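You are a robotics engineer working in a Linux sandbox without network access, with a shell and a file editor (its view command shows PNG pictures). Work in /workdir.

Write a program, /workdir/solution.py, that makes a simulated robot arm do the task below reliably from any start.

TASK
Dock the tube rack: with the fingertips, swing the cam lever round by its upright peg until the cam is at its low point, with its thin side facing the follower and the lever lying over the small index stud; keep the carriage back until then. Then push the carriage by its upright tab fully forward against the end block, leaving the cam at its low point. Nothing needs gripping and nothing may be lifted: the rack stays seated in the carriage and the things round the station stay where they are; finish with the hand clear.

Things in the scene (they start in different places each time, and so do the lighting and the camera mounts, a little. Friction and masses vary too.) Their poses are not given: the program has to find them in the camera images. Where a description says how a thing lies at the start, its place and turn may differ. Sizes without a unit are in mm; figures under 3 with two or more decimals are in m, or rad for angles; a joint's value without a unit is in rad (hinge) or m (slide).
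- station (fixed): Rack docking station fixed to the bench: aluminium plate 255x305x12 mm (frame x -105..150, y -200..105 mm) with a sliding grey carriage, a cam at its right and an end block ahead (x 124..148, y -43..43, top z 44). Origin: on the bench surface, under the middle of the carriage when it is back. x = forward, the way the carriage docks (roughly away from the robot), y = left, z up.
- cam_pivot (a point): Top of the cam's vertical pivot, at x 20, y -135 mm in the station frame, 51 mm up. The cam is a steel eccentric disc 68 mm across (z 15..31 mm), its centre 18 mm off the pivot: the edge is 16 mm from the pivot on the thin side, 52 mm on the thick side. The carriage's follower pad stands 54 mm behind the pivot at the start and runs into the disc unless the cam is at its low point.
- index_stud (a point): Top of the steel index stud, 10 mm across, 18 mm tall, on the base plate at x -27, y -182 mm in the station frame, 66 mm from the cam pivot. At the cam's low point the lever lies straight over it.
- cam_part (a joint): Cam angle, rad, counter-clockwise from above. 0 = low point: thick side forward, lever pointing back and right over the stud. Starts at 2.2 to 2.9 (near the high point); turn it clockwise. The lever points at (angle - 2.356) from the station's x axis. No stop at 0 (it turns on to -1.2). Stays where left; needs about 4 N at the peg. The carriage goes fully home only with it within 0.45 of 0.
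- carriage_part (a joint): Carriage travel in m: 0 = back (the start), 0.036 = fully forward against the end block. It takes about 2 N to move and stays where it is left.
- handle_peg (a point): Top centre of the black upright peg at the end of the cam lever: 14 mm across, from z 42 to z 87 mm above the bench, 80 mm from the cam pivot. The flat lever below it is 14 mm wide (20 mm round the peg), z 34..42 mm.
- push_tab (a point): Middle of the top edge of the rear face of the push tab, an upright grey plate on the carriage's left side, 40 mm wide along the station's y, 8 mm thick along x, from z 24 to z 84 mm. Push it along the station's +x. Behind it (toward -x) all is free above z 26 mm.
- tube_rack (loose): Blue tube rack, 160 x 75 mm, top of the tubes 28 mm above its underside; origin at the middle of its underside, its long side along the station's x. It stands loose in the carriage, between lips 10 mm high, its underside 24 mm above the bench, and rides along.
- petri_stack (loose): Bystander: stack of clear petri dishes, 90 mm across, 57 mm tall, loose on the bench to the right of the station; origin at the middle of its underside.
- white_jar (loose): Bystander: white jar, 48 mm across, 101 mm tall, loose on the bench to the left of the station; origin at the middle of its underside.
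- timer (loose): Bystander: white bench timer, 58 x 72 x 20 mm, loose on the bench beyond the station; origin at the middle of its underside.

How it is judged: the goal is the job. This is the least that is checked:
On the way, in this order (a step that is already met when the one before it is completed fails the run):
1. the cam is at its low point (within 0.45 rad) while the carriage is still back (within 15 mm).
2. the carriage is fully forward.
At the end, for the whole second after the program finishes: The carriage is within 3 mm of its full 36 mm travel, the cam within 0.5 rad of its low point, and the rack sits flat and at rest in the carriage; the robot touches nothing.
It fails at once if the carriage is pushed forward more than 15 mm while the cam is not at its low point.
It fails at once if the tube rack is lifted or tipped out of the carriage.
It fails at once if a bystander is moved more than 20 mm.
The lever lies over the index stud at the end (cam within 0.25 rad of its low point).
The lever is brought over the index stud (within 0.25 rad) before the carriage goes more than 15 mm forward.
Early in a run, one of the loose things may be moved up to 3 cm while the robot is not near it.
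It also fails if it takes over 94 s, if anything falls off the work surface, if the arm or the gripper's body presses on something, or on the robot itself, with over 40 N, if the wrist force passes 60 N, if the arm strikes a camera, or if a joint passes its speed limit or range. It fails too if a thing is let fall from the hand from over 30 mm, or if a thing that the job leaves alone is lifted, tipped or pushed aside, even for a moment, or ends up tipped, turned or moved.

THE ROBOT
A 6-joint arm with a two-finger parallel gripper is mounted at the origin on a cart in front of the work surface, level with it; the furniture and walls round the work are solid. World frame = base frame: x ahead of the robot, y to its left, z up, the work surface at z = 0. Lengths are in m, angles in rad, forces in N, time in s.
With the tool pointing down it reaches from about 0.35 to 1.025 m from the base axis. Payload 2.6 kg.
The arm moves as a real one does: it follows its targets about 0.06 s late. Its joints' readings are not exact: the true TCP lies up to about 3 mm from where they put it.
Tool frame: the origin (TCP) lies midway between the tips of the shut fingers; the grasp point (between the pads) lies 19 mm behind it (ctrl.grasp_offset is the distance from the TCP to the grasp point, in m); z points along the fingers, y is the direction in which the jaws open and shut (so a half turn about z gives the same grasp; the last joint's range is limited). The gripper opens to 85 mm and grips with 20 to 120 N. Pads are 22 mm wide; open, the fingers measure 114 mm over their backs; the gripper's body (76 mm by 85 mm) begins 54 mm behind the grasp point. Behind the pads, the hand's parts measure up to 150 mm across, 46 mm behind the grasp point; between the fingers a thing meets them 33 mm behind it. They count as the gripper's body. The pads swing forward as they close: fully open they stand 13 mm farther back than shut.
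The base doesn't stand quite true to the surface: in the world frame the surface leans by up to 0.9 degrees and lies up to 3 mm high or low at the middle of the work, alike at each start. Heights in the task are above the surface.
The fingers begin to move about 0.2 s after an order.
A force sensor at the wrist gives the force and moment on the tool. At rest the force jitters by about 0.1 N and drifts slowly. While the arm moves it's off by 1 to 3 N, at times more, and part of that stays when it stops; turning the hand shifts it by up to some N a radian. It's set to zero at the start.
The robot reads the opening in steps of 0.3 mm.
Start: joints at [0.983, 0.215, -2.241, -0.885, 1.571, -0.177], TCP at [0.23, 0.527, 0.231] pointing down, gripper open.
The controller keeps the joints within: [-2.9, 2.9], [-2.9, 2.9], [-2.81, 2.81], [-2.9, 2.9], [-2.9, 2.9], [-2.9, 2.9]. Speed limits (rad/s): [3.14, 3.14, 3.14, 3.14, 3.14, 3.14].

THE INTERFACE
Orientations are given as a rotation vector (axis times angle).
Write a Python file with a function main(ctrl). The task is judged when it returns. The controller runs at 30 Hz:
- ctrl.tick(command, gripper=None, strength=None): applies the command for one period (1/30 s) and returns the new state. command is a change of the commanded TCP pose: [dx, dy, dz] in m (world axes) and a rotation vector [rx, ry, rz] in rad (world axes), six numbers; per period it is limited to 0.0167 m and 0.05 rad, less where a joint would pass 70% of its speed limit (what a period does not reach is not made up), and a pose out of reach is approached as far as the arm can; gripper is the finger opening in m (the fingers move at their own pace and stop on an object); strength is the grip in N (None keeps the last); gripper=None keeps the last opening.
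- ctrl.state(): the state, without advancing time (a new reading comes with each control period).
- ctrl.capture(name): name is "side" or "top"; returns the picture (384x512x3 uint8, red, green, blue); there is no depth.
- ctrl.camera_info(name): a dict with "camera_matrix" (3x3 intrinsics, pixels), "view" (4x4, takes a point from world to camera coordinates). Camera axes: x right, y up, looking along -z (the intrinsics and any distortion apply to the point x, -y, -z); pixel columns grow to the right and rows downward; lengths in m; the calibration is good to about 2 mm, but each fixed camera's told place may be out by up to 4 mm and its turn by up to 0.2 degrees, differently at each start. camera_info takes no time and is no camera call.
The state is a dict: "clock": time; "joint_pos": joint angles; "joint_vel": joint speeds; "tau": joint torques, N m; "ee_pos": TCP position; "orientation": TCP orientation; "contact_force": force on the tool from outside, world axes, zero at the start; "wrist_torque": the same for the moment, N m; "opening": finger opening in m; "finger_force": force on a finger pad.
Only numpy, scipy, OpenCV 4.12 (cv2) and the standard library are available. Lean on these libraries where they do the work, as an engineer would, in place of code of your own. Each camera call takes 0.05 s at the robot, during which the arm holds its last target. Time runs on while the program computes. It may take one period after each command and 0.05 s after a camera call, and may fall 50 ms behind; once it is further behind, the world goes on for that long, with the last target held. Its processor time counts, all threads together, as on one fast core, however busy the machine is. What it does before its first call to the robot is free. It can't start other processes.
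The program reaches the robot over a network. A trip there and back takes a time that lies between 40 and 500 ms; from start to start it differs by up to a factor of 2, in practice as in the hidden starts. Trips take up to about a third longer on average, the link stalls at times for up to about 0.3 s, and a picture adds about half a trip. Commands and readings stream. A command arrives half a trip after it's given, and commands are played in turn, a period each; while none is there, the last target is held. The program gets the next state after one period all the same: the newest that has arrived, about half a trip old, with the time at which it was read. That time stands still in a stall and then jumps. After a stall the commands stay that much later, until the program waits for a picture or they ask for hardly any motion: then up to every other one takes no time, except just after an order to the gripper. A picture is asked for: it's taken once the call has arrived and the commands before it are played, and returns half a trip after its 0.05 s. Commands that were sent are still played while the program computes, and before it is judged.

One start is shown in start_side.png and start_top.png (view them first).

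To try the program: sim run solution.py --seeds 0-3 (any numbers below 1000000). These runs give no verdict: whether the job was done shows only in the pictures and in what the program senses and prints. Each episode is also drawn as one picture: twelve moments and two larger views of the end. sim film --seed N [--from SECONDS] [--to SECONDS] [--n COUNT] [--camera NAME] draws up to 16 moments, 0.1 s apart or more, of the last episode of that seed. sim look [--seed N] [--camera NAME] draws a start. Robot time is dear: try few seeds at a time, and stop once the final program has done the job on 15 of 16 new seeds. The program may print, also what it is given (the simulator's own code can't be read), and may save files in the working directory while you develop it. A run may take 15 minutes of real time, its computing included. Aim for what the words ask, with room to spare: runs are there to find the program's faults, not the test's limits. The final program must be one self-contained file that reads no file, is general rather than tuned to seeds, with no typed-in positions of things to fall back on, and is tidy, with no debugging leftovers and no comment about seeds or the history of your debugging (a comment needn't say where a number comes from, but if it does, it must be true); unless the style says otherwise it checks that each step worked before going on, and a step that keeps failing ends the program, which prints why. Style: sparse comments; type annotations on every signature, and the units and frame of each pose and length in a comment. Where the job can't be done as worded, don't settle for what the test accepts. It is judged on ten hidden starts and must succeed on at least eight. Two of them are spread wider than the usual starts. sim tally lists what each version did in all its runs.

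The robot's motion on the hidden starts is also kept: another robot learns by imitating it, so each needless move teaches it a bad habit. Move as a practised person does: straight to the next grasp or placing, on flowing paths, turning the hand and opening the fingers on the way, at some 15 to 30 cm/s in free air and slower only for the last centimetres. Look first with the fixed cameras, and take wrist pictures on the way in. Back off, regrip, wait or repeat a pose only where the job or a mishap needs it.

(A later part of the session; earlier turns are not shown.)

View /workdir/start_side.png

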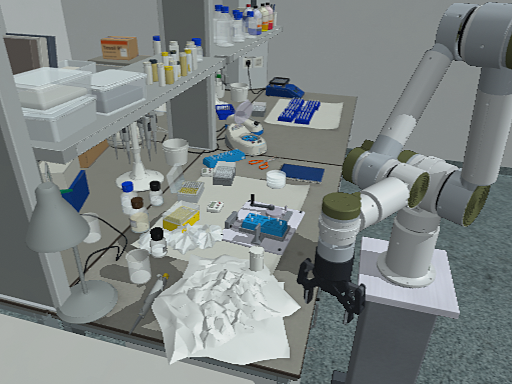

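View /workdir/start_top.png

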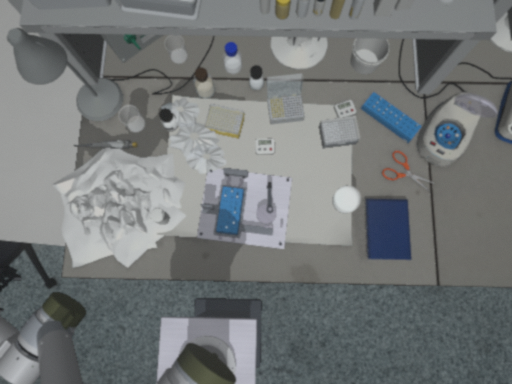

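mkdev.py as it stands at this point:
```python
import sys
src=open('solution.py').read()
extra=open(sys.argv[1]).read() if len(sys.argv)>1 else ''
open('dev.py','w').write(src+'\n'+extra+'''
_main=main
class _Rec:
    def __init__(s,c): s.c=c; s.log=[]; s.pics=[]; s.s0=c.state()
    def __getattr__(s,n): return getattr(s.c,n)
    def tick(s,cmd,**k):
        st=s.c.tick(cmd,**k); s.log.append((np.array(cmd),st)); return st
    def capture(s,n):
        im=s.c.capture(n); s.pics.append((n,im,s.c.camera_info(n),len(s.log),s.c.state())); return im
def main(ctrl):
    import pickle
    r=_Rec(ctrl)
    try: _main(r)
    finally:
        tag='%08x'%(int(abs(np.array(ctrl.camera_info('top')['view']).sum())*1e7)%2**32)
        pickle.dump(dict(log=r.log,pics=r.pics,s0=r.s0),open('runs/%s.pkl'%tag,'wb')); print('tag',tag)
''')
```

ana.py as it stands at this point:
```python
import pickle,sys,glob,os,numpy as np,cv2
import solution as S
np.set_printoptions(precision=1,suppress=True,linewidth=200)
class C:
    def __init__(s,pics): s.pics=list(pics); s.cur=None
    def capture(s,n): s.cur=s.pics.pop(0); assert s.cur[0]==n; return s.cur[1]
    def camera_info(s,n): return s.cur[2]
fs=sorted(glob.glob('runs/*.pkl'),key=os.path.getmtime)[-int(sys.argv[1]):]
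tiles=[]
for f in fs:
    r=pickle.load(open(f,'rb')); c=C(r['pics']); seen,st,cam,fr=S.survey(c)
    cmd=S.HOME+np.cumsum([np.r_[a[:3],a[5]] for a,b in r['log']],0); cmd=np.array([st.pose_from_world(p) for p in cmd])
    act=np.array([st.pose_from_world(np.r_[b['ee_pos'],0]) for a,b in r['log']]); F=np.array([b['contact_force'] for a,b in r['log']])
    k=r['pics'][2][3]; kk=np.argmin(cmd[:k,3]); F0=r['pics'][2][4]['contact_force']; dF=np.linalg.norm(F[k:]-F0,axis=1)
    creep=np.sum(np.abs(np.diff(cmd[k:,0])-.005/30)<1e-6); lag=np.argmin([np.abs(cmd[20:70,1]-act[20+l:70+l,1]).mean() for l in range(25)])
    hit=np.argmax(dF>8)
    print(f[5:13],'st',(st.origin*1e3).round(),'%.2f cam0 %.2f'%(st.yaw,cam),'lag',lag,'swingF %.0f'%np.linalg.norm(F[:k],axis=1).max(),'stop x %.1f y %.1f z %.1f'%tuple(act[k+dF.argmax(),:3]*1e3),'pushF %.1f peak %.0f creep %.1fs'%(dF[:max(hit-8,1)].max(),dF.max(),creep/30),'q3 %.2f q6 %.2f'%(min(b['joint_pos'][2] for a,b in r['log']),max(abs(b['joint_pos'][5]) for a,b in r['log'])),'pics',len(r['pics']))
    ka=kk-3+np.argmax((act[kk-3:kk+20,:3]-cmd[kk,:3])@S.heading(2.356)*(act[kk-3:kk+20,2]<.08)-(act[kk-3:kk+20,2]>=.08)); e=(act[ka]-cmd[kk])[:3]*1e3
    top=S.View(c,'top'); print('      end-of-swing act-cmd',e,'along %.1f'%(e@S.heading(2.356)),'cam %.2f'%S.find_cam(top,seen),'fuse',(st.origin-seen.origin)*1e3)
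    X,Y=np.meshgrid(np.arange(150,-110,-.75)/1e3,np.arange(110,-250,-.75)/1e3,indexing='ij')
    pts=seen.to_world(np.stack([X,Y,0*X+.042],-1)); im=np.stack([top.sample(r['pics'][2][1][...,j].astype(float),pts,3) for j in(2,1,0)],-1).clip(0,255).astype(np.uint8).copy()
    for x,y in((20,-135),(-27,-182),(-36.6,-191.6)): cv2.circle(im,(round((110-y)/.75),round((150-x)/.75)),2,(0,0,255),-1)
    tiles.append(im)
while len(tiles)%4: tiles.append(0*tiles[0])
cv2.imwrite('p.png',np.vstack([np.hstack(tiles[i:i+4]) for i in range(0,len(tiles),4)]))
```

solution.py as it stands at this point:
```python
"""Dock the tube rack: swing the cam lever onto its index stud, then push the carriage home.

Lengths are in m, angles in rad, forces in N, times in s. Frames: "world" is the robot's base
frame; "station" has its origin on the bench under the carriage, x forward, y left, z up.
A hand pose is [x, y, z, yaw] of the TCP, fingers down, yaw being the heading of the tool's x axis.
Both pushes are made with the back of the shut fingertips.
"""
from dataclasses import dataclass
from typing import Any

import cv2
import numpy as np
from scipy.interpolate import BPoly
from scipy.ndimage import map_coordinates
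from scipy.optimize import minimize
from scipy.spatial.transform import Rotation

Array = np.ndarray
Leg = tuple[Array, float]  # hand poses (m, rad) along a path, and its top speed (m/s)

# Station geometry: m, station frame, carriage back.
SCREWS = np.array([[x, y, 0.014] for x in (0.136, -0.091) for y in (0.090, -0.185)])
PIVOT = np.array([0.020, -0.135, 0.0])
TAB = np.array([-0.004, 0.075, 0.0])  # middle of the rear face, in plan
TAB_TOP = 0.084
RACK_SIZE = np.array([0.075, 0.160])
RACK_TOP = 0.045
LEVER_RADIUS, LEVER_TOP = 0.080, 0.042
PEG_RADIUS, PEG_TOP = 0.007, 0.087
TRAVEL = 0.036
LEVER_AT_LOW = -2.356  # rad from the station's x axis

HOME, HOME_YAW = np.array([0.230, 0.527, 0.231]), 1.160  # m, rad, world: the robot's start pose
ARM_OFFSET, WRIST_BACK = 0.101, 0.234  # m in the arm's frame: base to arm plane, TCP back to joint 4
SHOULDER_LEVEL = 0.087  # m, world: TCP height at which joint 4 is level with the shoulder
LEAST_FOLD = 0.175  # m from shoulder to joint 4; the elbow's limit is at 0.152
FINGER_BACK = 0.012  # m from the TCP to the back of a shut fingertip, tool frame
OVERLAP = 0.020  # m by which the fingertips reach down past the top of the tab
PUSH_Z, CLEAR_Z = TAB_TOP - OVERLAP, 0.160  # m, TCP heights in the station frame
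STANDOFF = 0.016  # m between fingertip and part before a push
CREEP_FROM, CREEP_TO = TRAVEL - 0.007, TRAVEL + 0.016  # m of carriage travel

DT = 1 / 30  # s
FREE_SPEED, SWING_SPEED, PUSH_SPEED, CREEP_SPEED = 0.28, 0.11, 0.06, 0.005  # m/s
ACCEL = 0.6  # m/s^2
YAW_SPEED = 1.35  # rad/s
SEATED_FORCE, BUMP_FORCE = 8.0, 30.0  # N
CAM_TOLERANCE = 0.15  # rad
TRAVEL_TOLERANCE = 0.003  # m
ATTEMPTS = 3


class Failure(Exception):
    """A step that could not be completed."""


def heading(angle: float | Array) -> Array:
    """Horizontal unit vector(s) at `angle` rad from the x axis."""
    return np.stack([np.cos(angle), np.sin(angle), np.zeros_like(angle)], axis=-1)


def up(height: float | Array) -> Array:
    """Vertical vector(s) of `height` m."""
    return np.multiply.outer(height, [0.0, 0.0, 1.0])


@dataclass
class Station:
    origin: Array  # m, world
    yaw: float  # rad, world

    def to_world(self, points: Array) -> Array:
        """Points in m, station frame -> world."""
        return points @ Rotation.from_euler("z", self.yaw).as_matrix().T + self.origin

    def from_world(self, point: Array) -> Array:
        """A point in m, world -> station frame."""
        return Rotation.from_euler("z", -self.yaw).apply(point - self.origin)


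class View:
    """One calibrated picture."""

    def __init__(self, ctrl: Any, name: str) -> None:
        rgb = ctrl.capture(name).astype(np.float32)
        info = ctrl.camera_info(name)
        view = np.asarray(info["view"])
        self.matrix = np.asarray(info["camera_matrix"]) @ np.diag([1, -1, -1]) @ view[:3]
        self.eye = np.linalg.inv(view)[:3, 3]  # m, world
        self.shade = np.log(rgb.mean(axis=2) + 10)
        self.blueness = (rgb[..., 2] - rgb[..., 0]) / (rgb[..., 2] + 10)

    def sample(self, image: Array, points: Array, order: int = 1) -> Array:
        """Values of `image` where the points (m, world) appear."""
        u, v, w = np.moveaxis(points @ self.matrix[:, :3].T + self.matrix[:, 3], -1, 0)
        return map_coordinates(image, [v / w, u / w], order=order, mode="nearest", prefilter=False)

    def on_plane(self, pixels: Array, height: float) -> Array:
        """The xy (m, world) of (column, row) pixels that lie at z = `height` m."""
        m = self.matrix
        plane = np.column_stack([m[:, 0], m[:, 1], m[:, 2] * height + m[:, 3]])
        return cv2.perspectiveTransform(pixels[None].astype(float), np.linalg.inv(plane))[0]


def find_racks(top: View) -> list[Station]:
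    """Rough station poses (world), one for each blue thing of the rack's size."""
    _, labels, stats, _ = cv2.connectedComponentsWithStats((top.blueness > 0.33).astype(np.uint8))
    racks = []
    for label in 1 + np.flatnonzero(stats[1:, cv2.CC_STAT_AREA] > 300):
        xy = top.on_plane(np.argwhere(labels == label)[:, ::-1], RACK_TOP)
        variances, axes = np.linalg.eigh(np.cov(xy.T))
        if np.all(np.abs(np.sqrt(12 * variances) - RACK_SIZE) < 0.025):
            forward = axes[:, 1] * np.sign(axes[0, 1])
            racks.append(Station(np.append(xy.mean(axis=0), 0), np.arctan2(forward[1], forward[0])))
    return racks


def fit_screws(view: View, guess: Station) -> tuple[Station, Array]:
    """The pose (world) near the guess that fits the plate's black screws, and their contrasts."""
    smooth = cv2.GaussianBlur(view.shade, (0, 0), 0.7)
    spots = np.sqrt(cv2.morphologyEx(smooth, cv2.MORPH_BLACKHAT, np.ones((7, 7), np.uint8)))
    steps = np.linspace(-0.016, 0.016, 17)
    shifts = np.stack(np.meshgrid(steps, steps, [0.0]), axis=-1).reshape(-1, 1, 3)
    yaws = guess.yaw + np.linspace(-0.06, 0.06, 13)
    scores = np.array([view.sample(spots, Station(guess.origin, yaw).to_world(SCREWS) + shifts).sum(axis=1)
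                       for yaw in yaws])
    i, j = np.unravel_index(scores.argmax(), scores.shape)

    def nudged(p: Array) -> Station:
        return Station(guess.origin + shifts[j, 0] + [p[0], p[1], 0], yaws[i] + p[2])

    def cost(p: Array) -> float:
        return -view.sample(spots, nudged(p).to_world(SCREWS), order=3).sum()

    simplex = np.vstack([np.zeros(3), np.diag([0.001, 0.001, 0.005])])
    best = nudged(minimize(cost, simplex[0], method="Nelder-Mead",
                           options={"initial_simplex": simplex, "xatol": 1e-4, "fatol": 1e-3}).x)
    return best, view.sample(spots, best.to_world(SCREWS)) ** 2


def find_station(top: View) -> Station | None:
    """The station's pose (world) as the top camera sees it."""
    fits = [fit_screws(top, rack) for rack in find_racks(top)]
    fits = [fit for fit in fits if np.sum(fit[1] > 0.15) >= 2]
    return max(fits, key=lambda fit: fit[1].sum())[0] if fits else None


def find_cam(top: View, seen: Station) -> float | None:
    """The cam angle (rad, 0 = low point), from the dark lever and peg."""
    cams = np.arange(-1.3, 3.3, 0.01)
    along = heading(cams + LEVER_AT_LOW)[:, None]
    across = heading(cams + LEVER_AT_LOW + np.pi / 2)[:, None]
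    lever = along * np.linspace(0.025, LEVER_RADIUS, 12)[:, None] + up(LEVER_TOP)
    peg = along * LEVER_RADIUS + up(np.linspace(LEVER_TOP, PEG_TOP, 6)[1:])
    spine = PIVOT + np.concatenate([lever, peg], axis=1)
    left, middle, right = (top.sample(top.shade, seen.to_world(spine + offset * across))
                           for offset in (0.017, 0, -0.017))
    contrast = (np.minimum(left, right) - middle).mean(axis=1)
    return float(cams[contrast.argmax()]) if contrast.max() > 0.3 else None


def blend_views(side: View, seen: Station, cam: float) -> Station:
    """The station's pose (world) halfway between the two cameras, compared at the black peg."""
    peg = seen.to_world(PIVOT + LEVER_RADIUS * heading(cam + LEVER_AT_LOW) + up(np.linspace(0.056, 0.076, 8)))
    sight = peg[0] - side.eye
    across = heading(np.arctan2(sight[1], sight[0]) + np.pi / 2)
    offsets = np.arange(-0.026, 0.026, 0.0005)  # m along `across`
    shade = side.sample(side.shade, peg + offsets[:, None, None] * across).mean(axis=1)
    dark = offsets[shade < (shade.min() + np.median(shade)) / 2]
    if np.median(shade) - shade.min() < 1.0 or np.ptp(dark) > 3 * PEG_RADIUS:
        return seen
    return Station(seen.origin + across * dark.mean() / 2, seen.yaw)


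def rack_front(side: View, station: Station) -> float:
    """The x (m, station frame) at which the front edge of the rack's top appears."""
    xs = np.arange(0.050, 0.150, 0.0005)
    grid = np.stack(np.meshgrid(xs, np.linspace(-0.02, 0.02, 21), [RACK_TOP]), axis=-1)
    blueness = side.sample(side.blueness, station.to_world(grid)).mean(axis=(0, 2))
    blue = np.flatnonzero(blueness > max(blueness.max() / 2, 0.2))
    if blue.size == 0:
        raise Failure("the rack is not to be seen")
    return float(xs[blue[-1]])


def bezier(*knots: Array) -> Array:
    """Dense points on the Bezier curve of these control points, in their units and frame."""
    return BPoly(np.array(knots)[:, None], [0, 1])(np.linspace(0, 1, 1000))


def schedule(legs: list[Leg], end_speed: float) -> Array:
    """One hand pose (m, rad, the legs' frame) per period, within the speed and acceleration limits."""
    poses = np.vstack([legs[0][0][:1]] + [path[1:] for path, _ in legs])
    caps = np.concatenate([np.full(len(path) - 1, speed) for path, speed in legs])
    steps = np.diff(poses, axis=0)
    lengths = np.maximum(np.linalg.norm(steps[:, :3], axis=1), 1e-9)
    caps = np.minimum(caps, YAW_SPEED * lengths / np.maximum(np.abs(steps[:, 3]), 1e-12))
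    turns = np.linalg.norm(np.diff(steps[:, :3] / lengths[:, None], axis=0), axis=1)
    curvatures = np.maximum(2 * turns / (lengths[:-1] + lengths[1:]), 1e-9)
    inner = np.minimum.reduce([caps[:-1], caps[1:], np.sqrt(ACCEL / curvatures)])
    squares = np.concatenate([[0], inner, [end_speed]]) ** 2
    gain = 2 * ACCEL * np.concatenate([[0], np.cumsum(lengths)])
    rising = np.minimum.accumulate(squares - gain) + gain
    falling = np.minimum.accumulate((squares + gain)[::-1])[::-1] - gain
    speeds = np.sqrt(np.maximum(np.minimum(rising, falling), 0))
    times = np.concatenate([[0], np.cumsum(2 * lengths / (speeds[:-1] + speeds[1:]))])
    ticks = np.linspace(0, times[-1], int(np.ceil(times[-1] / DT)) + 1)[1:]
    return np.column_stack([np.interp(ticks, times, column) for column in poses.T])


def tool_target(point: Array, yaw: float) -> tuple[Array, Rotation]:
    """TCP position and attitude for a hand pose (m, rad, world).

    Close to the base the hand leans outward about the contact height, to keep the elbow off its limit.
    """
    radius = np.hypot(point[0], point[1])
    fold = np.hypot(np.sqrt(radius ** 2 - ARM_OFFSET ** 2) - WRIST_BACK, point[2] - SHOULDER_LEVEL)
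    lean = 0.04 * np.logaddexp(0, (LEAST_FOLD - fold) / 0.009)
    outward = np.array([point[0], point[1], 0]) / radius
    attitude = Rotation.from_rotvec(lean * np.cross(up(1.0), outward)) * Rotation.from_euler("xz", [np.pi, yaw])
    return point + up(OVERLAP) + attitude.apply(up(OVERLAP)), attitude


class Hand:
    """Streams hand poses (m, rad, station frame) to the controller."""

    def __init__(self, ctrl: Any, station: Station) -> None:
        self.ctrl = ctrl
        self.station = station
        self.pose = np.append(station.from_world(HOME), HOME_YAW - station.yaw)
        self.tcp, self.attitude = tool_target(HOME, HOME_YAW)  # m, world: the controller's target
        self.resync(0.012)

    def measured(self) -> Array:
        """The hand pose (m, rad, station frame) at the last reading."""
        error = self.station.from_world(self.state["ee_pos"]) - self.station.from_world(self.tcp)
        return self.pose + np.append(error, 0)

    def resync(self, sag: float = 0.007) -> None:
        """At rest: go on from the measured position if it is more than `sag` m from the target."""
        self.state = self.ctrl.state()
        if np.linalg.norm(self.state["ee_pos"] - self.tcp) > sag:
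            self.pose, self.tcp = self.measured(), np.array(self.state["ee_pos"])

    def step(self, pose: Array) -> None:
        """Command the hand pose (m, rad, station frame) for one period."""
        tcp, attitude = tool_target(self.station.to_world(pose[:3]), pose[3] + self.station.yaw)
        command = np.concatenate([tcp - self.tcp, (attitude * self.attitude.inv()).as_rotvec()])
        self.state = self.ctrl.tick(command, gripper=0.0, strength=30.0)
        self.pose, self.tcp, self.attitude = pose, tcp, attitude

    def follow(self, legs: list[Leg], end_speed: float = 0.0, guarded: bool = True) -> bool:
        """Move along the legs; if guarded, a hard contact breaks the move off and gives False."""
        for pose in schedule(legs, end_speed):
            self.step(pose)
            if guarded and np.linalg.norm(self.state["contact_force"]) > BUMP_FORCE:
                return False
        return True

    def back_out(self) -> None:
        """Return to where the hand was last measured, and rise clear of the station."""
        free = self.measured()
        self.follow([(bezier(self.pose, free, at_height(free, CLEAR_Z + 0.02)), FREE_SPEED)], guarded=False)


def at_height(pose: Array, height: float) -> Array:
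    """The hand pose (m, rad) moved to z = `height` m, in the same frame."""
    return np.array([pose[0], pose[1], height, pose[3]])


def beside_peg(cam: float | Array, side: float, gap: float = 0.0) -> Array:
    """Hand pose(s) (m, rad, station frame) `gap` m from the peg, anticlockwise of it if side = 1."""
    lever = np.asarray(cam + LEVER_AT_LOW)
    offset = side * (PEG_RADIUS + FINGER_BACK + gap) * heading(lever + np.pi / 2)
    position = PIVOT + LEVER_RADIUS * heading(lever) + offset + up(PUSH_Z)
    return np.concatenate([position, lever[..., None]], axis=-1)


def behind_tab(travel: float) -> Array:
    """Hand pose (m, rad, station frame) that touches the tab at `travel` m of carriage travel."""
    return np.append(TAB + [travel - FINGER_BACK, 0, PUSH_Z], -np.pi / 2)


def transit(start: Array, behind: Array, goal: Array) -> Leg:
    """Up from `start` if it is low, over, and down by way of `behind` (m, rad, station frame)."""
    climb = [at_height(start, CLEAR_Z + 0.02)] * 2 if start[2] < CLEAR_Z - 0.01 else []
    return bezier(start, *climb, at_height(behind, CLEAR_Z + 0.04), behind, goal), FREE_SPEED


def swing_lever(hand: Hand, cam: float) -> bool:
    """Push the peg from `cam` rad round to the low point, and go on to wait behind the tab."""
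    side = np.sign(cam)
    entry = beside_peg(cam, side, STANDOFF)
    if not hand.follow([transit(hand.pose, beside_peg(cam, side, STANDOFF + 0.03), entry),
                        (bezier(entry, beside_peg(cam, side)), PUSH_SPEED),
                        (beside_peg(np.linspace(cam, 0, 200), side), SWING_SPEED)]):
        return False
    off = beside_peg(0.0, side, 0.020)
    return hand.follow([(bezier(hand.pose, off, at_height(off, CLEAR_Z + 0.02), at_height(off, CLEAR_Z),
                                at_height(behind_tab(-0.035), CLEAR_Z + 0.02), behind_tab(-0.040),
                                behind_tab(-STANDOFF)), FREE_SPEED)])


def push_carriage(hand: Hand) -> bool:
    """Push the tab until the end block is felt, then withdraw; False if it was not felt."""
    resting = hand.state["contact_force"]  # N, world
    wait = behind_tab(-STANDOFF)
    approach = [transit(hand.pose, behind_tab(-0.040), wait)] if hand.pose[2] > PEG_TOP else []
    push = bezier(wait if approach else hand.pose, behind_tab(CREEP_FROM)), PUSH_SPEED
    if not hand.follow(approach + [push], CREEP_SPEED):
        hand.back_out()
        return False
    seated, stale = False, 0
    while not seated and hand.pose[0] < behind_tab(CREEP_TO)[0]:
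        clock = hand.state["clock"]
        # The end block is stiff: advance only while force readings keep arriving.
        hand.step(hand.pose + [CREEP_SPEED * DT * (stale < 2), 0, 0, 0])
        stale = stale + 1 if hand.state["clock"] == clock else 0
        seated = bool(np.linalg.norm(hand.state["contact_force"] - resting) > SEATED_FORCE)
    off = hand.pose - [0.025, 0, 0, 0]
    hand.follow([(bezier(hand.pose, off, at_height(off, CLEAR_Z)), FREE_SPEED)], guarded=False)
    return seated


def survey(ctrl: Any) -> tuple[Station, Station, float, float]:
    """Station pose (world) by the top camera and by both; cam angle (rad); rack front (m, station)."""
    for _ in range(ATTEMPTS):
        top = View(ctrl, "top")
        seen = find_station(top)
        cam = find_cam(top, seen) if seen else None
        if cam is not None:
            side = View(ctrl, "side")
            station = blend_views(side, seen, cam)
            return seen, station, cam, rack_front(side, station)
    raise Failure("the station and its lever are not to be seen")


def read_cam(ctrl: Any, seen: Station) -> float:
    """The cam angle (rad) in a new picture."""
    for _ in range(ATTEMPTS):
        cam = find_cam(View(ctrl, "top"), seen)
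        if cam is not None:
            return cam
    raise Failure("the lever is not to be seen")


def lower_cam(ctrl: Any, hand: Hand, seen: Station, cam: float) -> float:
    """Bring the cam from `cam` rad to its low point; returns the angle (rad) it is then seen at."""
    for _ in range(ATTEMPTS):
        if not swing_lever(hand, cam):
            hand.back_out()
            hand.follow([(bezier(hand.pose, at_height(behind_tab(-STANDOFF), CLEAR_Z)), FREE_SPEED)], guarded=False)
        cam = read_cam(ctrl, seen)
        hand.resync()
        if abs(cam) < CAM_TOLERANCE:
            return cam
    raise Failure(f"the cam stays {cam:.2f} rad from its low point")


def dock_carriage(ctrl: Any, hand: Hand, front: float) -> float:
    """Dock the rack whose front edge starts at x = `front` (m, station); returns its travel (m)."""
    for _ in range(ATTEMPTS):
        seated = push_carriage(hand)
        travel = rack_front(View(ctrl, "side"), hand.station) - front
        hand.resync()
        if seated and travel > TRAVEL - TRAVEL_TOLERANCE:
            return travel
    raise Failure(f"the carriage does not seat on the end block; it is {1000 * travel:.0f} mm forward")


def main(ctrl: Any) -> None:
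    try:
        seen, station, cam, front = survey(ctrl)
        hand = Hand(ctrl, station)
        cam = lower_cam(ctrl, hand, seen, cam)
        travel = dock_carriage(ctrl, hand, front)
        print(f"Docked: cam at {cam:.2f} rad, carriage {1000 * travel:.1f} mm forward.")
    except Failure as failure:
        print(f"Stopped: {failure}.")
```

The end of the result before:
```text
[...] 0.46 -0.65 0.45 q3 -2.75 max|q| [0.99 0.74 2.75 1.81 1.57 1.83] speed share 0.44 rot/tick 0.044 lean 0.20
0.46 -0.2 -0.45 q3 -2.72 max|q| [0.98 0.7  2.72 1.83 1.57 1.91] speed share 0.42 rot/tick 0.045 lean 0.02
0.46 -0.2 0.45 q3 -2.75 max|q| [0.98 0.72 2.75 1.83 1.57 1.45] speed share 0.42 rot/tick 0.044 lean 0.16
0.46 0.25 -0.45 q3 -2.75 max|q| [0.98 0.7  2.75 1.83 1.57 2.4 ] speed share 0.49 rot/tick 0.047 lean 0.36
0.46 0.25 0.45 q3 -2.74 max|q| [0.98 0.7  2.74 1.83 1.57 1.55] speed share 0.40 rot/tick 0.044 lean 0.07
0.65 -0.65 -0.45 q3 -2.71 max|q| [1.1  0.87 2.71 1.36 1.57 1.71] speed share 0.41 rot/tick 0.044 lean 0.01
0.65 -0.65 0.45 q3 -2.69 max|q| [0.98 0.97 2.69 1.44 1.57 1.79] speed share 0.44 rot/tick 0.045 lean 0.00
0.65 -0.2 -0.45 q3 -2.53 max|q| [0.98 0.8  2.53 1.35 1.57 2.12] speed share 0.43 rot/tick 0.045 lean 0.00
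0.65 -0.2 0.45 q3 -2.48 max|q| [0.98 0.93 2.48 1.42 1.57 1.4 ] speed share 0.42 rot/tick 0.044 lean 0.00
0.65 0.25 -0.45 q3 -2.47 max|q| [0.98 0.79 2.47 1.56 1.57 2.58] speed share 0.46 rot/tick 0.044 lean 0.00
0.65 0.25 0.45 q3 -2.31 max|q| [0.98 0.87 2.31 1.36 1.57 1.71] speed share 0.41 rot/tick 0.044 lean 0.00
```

```bash
cd /workdir; python3 - <<'E'
s=open('solution.py').read()
s=s.replace("CREEP_FROM, CREEP_TO = TRAVEL - 0.007,","OVERRUN = 0.05  # rad by which the lever tends to end up past the fingertips' nominal contact\nCREEP_FROM, CREEP_TO = TRAVEL - 0.006,")
s=s.replace("0.28, 0.11, 0.06, 0.005","0.28, 0.11, 0.06, 0.006")
s=s.replace("np.linspace(cam, 0, 200), side)","np.linspace(cam, side * OVERRUN, 200), side)").replace("off = beside_peg(0.0, side, 0.020)","off = beside_peg(side * OVERRUN, side, 0.020)")
open('solution.py','w').write(s)
s=open('ana.py').read()
a=s.index("    cmd=S.HOME"); b=s.index("    k=r['pics']")
s=s[:a]+'''    cmd=np.r_[S.HOME,S.HOME_YAW]+np.cumsum([np.r_[a[:3],a[5]] for a,b in r['log']],0); cmd=np.c_[st.from_world(cmd[:,:3]),cmd[:,3]]
    from scipy.spatial.transform import Rotation as R
    zt=R.from_rotvec([b['orientation'] for a,b in r['log']]).apply([0,0,1]); lean=np.arccos(-zt[:,2])
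    act=st.from_world(np.array([b['ee_pos'] for a,b in r['log']])-.02*zt-[0,0,.02]); F=np.array([b['contact_force'] for a,b in r['log']])
'''+s[b:]
s=s.replace("np.abs(np.diff(cmd[k:,0])-.005/30)<1e-6","np.abs(np.diff(cmd[k:,0])-.006/30)<5e-5").replace("'pics',len(r['pics']))","'lean %.2f'%lean.max(),'pics',len(r['pics']))")
s=s.replace("print('      end-of-swing act-cmd',e,'along %.1f'%(e@S.heading(2.356)),'cam %.2f'%S.find_cam(top,seen),'fuse',(st.origin-seen.origin)*1e3)","print('      cam %.2f'%S.find_cam(top,seen),'fuse',(st.origin-seen.origin)*1e3,'end F',F[-1])")
open('ana.py','w').write(s)
E
python3 mkdev.py; sim run dev.py --seeds 173,138 | grep -v drawn; python3 ana.py 2
cat > fault.py <<'E'
_sw=swing_lever; _pc=push_carriage; _rc=read_cam; _n=[0,0]; ATTEMPTS=5
def swing_lever(hand,cam):
    global OVERRUN,BUMP_FORCE
    OVERRUN=[0.05,0.5,-0.35,0.05,0.05][_n[0]]; BUMP_FORCE=5.0 if _n[0]==0 else 30.0; _n[0]+=1
    ok=_sw(hand,cam); BUMP_FORCE=30.0; print('swing',ok); return ok
def read_cam(c,s):
    a=_rc(c,s); print('cam',round(a,2)); return a
def push_carriage(hand):
    global CREEP_FROM,CREEP_TO
    CREEP_FROM,CREEP_TO=[(0.018,0.020),(0.030,0.052),(0.030,0.052),(0.030,0.052),(0.030,0.052)][_n[1]]; _n[1]+=1
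    ok=_pc(hand); print('push',ok); return ok
E
python3 mkdev.py fault.py; cp dev.py dev_fault.py; sim run dev_fault.py --seeds 179
```

```text
seed 173: ran (15.08 s)
  peaks (forces smoothed over 0.04 s; joint_speed as a share of its limit): {'wrist_N': 27.5, 'joint_speed': 0.41}
  printed:
    Docked: cam at -0.03 rad, carriage 36.5 mm forward.
    tag 00011388
seed 138: ran (13.32 s)
  peaks (forces smoothed over 0.04 s; joint_speed as a share of its limit): {'wrist_N': 21.01, 'joint_speed': 0.41}
  printed:
    Docked: cam at 0.06 rad, carriage 35.0 mm forward.
    tag 0011ef8a
2 run
0011ef8a st [ 442. -150.    0.] 0.22 cam0 2.28 lag 8 swingF 9 stop x 19.1 y 75.5 z 64.2 pushF 3.7 peak 22 creep 1.3s q3 -2.75 q6 1.26 lean 0.09 pics 4
seed 179: ran (30.0 s)
  peaks (forces smoothed over 0.04 s; joint_speed as a share of its limit): {'wrist_N': 27.72, 'joint_speed': 0.56}
  printed:
    swing False
    cam 1.99
    swing True
    cam 0.51
    swing True
    cam -0.29
    swing True
    cam -0.02
    push False
    push True
    Docked: cam at -0.02 rad, carriage 36.0 mm forward.
    tag 000e5cc7
seed 179 drawn, picture: /workdir/pics/film_25_179.png
1 run
Traceback (most recent call last):
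  File "/workdir/ana.py", line 20, in <module>
    ka=kk-3+np.argmax((act[kk-3:kk+20,:3]-cmd[kk,:3])@S.heading(2.356)*(act[kk-3:kk+20,2]<.08)-(act[kk-3:kk+20,2]>=.08)); e=(act[ka]-cmd[kk])[:3]*1e3
                                                                                                                             ~~~~~~~^~~~~~~~
ValueError: operands could not be broadcast together with shapes (3,) (4,)
```

```bash
cd /workdir; sed -i '/^    ka=kk/d' ana.py; python3 ana.py 3; cat solution.py | sed -n 18,52p; sed -n '/^def bezier/,$p' solution.py
```

View /workdir/pics/film_25_179.png

```text
0011ef8a st [ 442. -150.    0.] 0.22 cam0 2.28 lag 8 swingF 9 stop x 19.1 y 75.5 z 64.2 pushF 3.7 peak 22 creep 1.3s q3 -2.75 q6 1.26 lean 0.09 pics 4
      cam 0.06 fuse [1.  0.2 0. ] end F [-1.2 -0.6 -0.5]
00011388 st [ 406. -213.    0.] -0.00 cam0 2.86 lag 10 swingF 8 stop x 23.4 y 75.4 z 64.2 pushF 7.9 peak 28 creep 2.1s q3 -2.75 q6 1.30 lean 0.10 pics 4
      cam -0.03 fuse [-2.1 -0.4  0. ] end F [-0.3  1.4 -2.1]
000e5cc7 st [520.  66.   0.] -0.18 cam0 2.49 lag 9 swingF 6 stop x 15.7 y 75.1 z 63.9 pushF 6.5 peak 29 creep 1.4s q3 -2.71 q6 2.46 lean 0.02 pics 8
      cam 1.99 fuse [0.4 0.1 0. ] end F [ 0.3 -1.6  0.3]
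Array = np.ndarray
Leg = tuple[Array, float]  # hand poses (m, rad) along a path, and its top speed (m/s)

# Station geometry: m, station frame, carriage back.
SCREWS = np.array([[x, y, 0.014] for x in (0.136, -0.091) for y in (0.090, -0.185)])
PIVOT = np.array([0.020, -0.135, 0.0])
TAB = np.array([-0.004, 0.075, 0.0])  # middle of the rear face, in plan
TAB_TOP = 0.084
RACK_SIZE = np.array([0.075, 0.160])
RACK_TOP = 0.045
LEVER_RADIUS, LEVER_TOP = 0.080, 0.042
PEG_RADIUS, PEG_TOP = 0.007, 0.087
TRAVEL = 0.036
LEVER_AT_LOW = -2.356  # rad from the station's x axis

HOME, HOME_YAW = np.array([0.230, 0.527, 0.231]), 1.160  # m, rad, world: the robot's start pose
ARM_OFFSET, WRIST_BACK = 0.101, 0.234  # m in the arm's frame: base to arm plane, TCP back to joint 4
SHOULDER_LEVEL = 0.087  # m, world: TCP height at which joint 4 is level with the shoulder
LEAST_FOLD = 0.175  # m from shoulder to joint 4; the elbow's limit is at 0.152
FINGER_BACK = 0.012  # m from the TCP to the back of a shut fingertip, tool frame
OVERLAP = 0.020  # m by which the fingertips reach down past the top of the tab
PUSH_Z, CLEAR_Z = TAB_TOP - OVERLAP, 0.160  # m, TCP heights in the station frame
STANDOFF = 0.016  # m between fingertip and part before a push
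OVERRUN = 0.05  # rad by which the lever tends to end up past the fingertips' nominal contact
CREEP_FROM, CREEP_TO = TRAVEL - 0.006, TRAVEL + 0.016  # m of carriage travel

DT = 1 / 30  # s
FREE_SPEED, SWING_SPEED, PUSH_SPEED, CREEP_SPEED = 0.28, 0.11, 0.06, 0.006  # m/s
ACCEL = 0.6  # m/s^2
YAW_SPEED = 1.35  # rad/s
SEATED_FORCE, BUMP_FORCE = 8.0, 30.0  # N
CAM_TOLERANCE = 0.15  # rad
TRAVEL_TOLERANCE = 0.003  # m
ATTEMPTS = 3

def bezier(*knots: Array) -> Array:
    """Dense points on the Bezier curve of these control points, in their units and frame."""
    return BPoly(np.array(knots)[:, None], [0, 1])(np.linspace(0, 1, 1000))


def schedule(legs: list[Leg], end_speed: float) -> Array:
    """One hand pose (m, rad, the legs' frame) per period, within the speed and acceleration limits."""
    poses = np.vstack([legs[0][0][:1]] + [path[1:] for path, _ in legs])
    caps = np.concatenate([np.full(len(path) - 1, speed) for path, speed in legs])
    steps = np.diff(poses, axis=0)
    lengths = np.maximum(np.linalg.norm(steps[:, :3], axis=1), 1e-9)
    caps = np.minimum(caps, YAW_SPEED * lengths / np.maximum(np.abs(steps[:, 3]), 1e-12))
    turns = np.linalg.norm(np.diff(steps[:, :3] / lengths[:, None], axis=0), axis=1)
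    curvatures = np.maximum(2 * turns / (lengths[:-1] + lengths[1:]), 1e-9)
    inner = np.minimum.reduce([caps[:-1], caps[1:], np.sqrt(ACCEL / curvatures)])
    squares = np.concatenate([[0], inner, [end_speed]]) ** 2
    gain = 2 * ACCEL * np.concatenate([[0], np.cumsum(lengths)])
    rising = np.minimum.accumulate(squares - gain) + gain
    falling = np.minimum.accumulate((squares + gain)[::-1])[::-1] - gain
    speeds = np.sqrt(np.maximum(np.minimum(rising, falling), 0))
    times = np.concatenate([[0], np.cumsum(2 * lengths / (speeds[:-1] + speeds[1:]))])
    ticks = np.linspace(0, times[-1], int(np.ceil(times[-1] / DT)) + 1)[1:]
    return np.column_stack([np.interp(ticks, times, column) for column in poses.T])


def tool_target(point: Array, yaw: float) -> tuple[Array, Rotation]:
    """TCP position and attitude for a hand pose (m, rad, world).

    Close to the base the hand leans outward about the contact height, to keep the elbow off its limit.
    """
    radius = np.hypot(point[0], point[1])
    fold = np.hypot(np.sqrt(radius ** 2 - ARM_OFFSET ** 2) - WRIST_BACK, point[2] - SHOULDER_LEVEL)
    lean = 0.04 * np.logaddexp(0, (LEAST_FOLD - fold) / 0.009)
    outward = np.array([point[0], point[1], 0]) / radius
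    attitude = Rotation.from_rotvec(lean * np.cross(up(1.0), outward)) * Rotation.from_euler("xz", [np.pi, yaw])
    return point + up(OVERLAP) + attitude.apply(up(OVERLAP)), attitude


class Hand:
    """Streams hand poses (m, rad, station frame) to the controller."""

    def __init__(self, ctrl: Any, station: Station) -> None:
        self.ctrl = ctrl
        self.station = station
        self.pose = np.append(station.from_world(HOME), HOME_YAW - station.yaw)
        self.tcp, self.attitude = tool_target(HOME, HOME_YAW)  # m, world: the controller's target
        self.resync(0.012)

    def measured(self) -> Array:
        """The hand pose (m, rad, station frame) at the last reading."""
        error = self.station.from_world(self.state["ee_pos"]) - self.station.from_world(self.tcp)
        return self.pose + np.append(error, 0)

    def resync(self, sag: float = 0.007) -> None:
        """At rest: go on from the measured position if it is more than `sag` m from the target."""
        self.state = self.ctrl.state()
        if np.linalg.norm(self.state["ee_pos"] - self.tcp) > sag:
            self.pose, self.tcp = self.measured(), np.array(self.state["ee_pos"])

    def step(self, pose: Array) -> None:
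        """Command the hand pose (m, rad, station frame) for one period."""
        tcp, attitude = tool_target(self.station.to_world(pose[:3]), pose[3] + self.station.yaw)
        command = np.concatenate([tcp - self.tcp, (attitude * self.attitude.inv()).as_rotvec()])
        self.state = self.ctrl.tick(command, gripper=0.0, strength=30.0)
        self.pose, self.tcp, self.attitude = pose, tcp, attitude

    def follow(self, legs: list[Leg], end_speed: float = 0.0, guarded: bool = True) -> bool:
        """Move along the legs; if guarded, a hard contact breaks the move off and gives False."""
        for pose in schedule(legs, end_speed):
            self.step(pose)
            if guarded and np.linalg.norm(self.state["contact_force"]) > BUMP_FORCE:
                return False
        return True

    def back_out(self) -> None:
        """Return to where the hand was last measured, and rise clear of the station."""
        free = self.measured()
        self.follow([(bezier(self.pose, free, at_height(free, CLEAR_Z + 0.02)), FREE_SPEED)], guarded=False)


def at_height(pose: Array, height: float) -> Array:
    """The hand pose (m, rad) moved to z = `height` m, in the same frame."""
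    return np.array([pose[0], pose[1], height, pose[3]])


def beside_peg(cam: float | Array, side: float, gap: float = 0.0) -> Array:
    """Hand pose(s) (m, rad, station frame) `gap` m from the peg, anticlockwise of it if side = 1."""
    lever = np.asarray(cam + LEVER_AT_LOW)
    offset = side * (PEG_RADIUS + FINGER_BACK + gap) * heading(lever + np.pi / 2)
    position = PIVOT + LEVER_RADIUS * heading(lever) + offset + up(PUSH_Z)
    return np.concatenate([position, lever[..., None]], axis=-1)


def behind_tab(travel: float) -> Array:
    """Hand pose (m, rad, station frame) that touches the tab at `travel` m of carriage travel."""
    return np.append(TAB + [travel - FINGER_BACK, 0, PUSH_Z], -np.pi / 2)


def transit(start: Array, behind: Array, goal: Array) -> Leg:
    """Up from `start` if it is low, over, and down by way of `behind` (m, rad, station frame)."""
    climb = [at_height(start, CLEAR_Z + 0.02)] * 2 if start[2] < CLEAR_Z - 0.01 else []
    return bezier(start, *climb, at_height(behind, CLEAR_Z + 0.04), behind, goal), FREE_SPEED


def swing_lever(hand: Hand, cam: float) -> bool:
    """Push the peg from `cam` rad round to the low point, and go on to wait behind the tab."""
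    side = np.sign(cam)
    entry = beside_peg(cam, side, STANDOFF)
    if not hand.follow([transit(hand.pose, beside_peg(cam, side, STANDOFF + 0.03), entry),
                        (bezier(entry, beside_peg(cam, side)), PUSH_SPEED),
                        (beside_peg(np.linspace(cam, side * OVERRUN, 200), side), SWING_SPEED)]):
        return False
    off = beside_peg(side * OVERRUN, side, 0.020)
    return hand.follow([(bezier(hand.pose, off, at_height(off, CLEAR_Z + 0.02), at_height(off, CLEAR_Z),
                                at_height(behind_tab(-0.035), CLEAR_Z + 0.02), behind_tab(-0.040),
                                behind_tab(-STANDOFF)), FREE_SPEED)])


def push_carriage(hand: Hand) -> bool:
    """Push the tab until the end block is felt, then withdraw; False if it was not felt."""
    resting = hand.state["contact_force"]  # N, world
    wait = behind_tab(-STANDOFF)
    approach = [transit(hand.pose, behind_tab(-0.040), wait)] if hand.pose[2] > PEG_TOP else []
    push = bezier(wait if approach else hand.pose, behind_tab(CREEP_FROM)), PUSH_SPEED
    if not hand.follow(approach + [push], CREEP_SPEED):
        hand.back_out()
        return False
    seated, stale = False, 0
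    while not seated and hand.pose[0] < behind_tab(CREEP_TO)[0]:
        clock = hand.state["clock"]
        # The end block is stiff: advance only while force readings keep arriving.
        hand.step(hand.pose + [CREEP_SPEED * DT * (stale < 2), 0, 0, 0])
        stale = stale + 1 if hand.state["clock"] == clock else 0
        seated = bool(np.linalg.norm(hand.state["contact_force"] - resting) > SEATED_FORCE)
    off = hand.pose - [0.025, 0, 0, 0]
    hand.follow([(bezier(hand.pose, off, at_height(off, CLEAR_Z)), FREE_SPEED)], guarded=False)
    return seated


def survey(ctrl: Any) -> tuple[Station, Station, float, float]:
    """Station pose (world) by the top camera and by both; cam angle (rad); rack front (m, station)."""
    for _ in range(ATTEMPTS):
        top = View(ctrl, "top")
        seen = find_station(top)
        cam = find_cam(top, seen) if seen else None
        if cam is not None:
            side = View(ctrl, "side")
            station = blend_views(side, seen, cam)
            return seen, station, cam, rack_front(side, station)
    raise Failure("the station and its lever are not to be seen")


def read_cam(ctrl: Any, seen: Station) -> float:
    """The cam angle (rad) in a new picture."""
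    for _ in range(ATTEMPTS):
        cam = find_cam(View(ctrl, "top"), seen)
        if cam is not None:
            return cam
    raise Failure("the lever is not to be seen")


def lower_cam(ctrl: Any, hand: Hand, seen: Station, cam: float) -> float:
    """Bring the cam from `cam` rad to its low point; returns the angle (rad) it is then seen at."""
    for _ in range(ATTEMPTS):
        if not swing_lever(hand, cam):
            hand.back_out()
            hand.follow([(bezier(hand.pose, at_height(behind_tab(-STANDOFF), CLEAR_Z)), FREE_SPEED)], guarded=False)
        cam = read_cam(ctrl, seen)
        hand.resync()
        if abs(cam) < CAM_TOLERANCE:
            return cam
    raise Failure(f"the cam stays {cam:.2f} rad from its low point")


def dock_carriage(ctrl: Any, hand: Hand, front: float) -> float:
    """Dock the rack whose front edge starts at x = `front` (m, station); returns its travel (m)."""
    for _ in range(ATTEMPTS):
        seated = push_carriage(hand)
        travel = rack_front(View(ctrl, "side"), hand.station) - front
        hand.resync()
        if seated and travel > TRAVEL - TRAVEL_TOLERANCE:
            return travel
    raise Failure(f"the carriage does not seat on the end block; it is {1000 * travel:.0f} mm forward")


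def main(ctrl: Any) -> None:
    try:
        seen, station, cam, front = survey(ctrl)
        hand = Hand(ctrl, station)
        cam = lower_cam(ctrl, hand, seen, cam)
        travel = dock_carriage(ctrl, hand, front)
        print(f"Docked: cam at {cam:.2f} rad, carriage {1000 * travel:.1f} mm forward.")
    except Failure as failure:
        print(f"Stopped: {failure}.")
```

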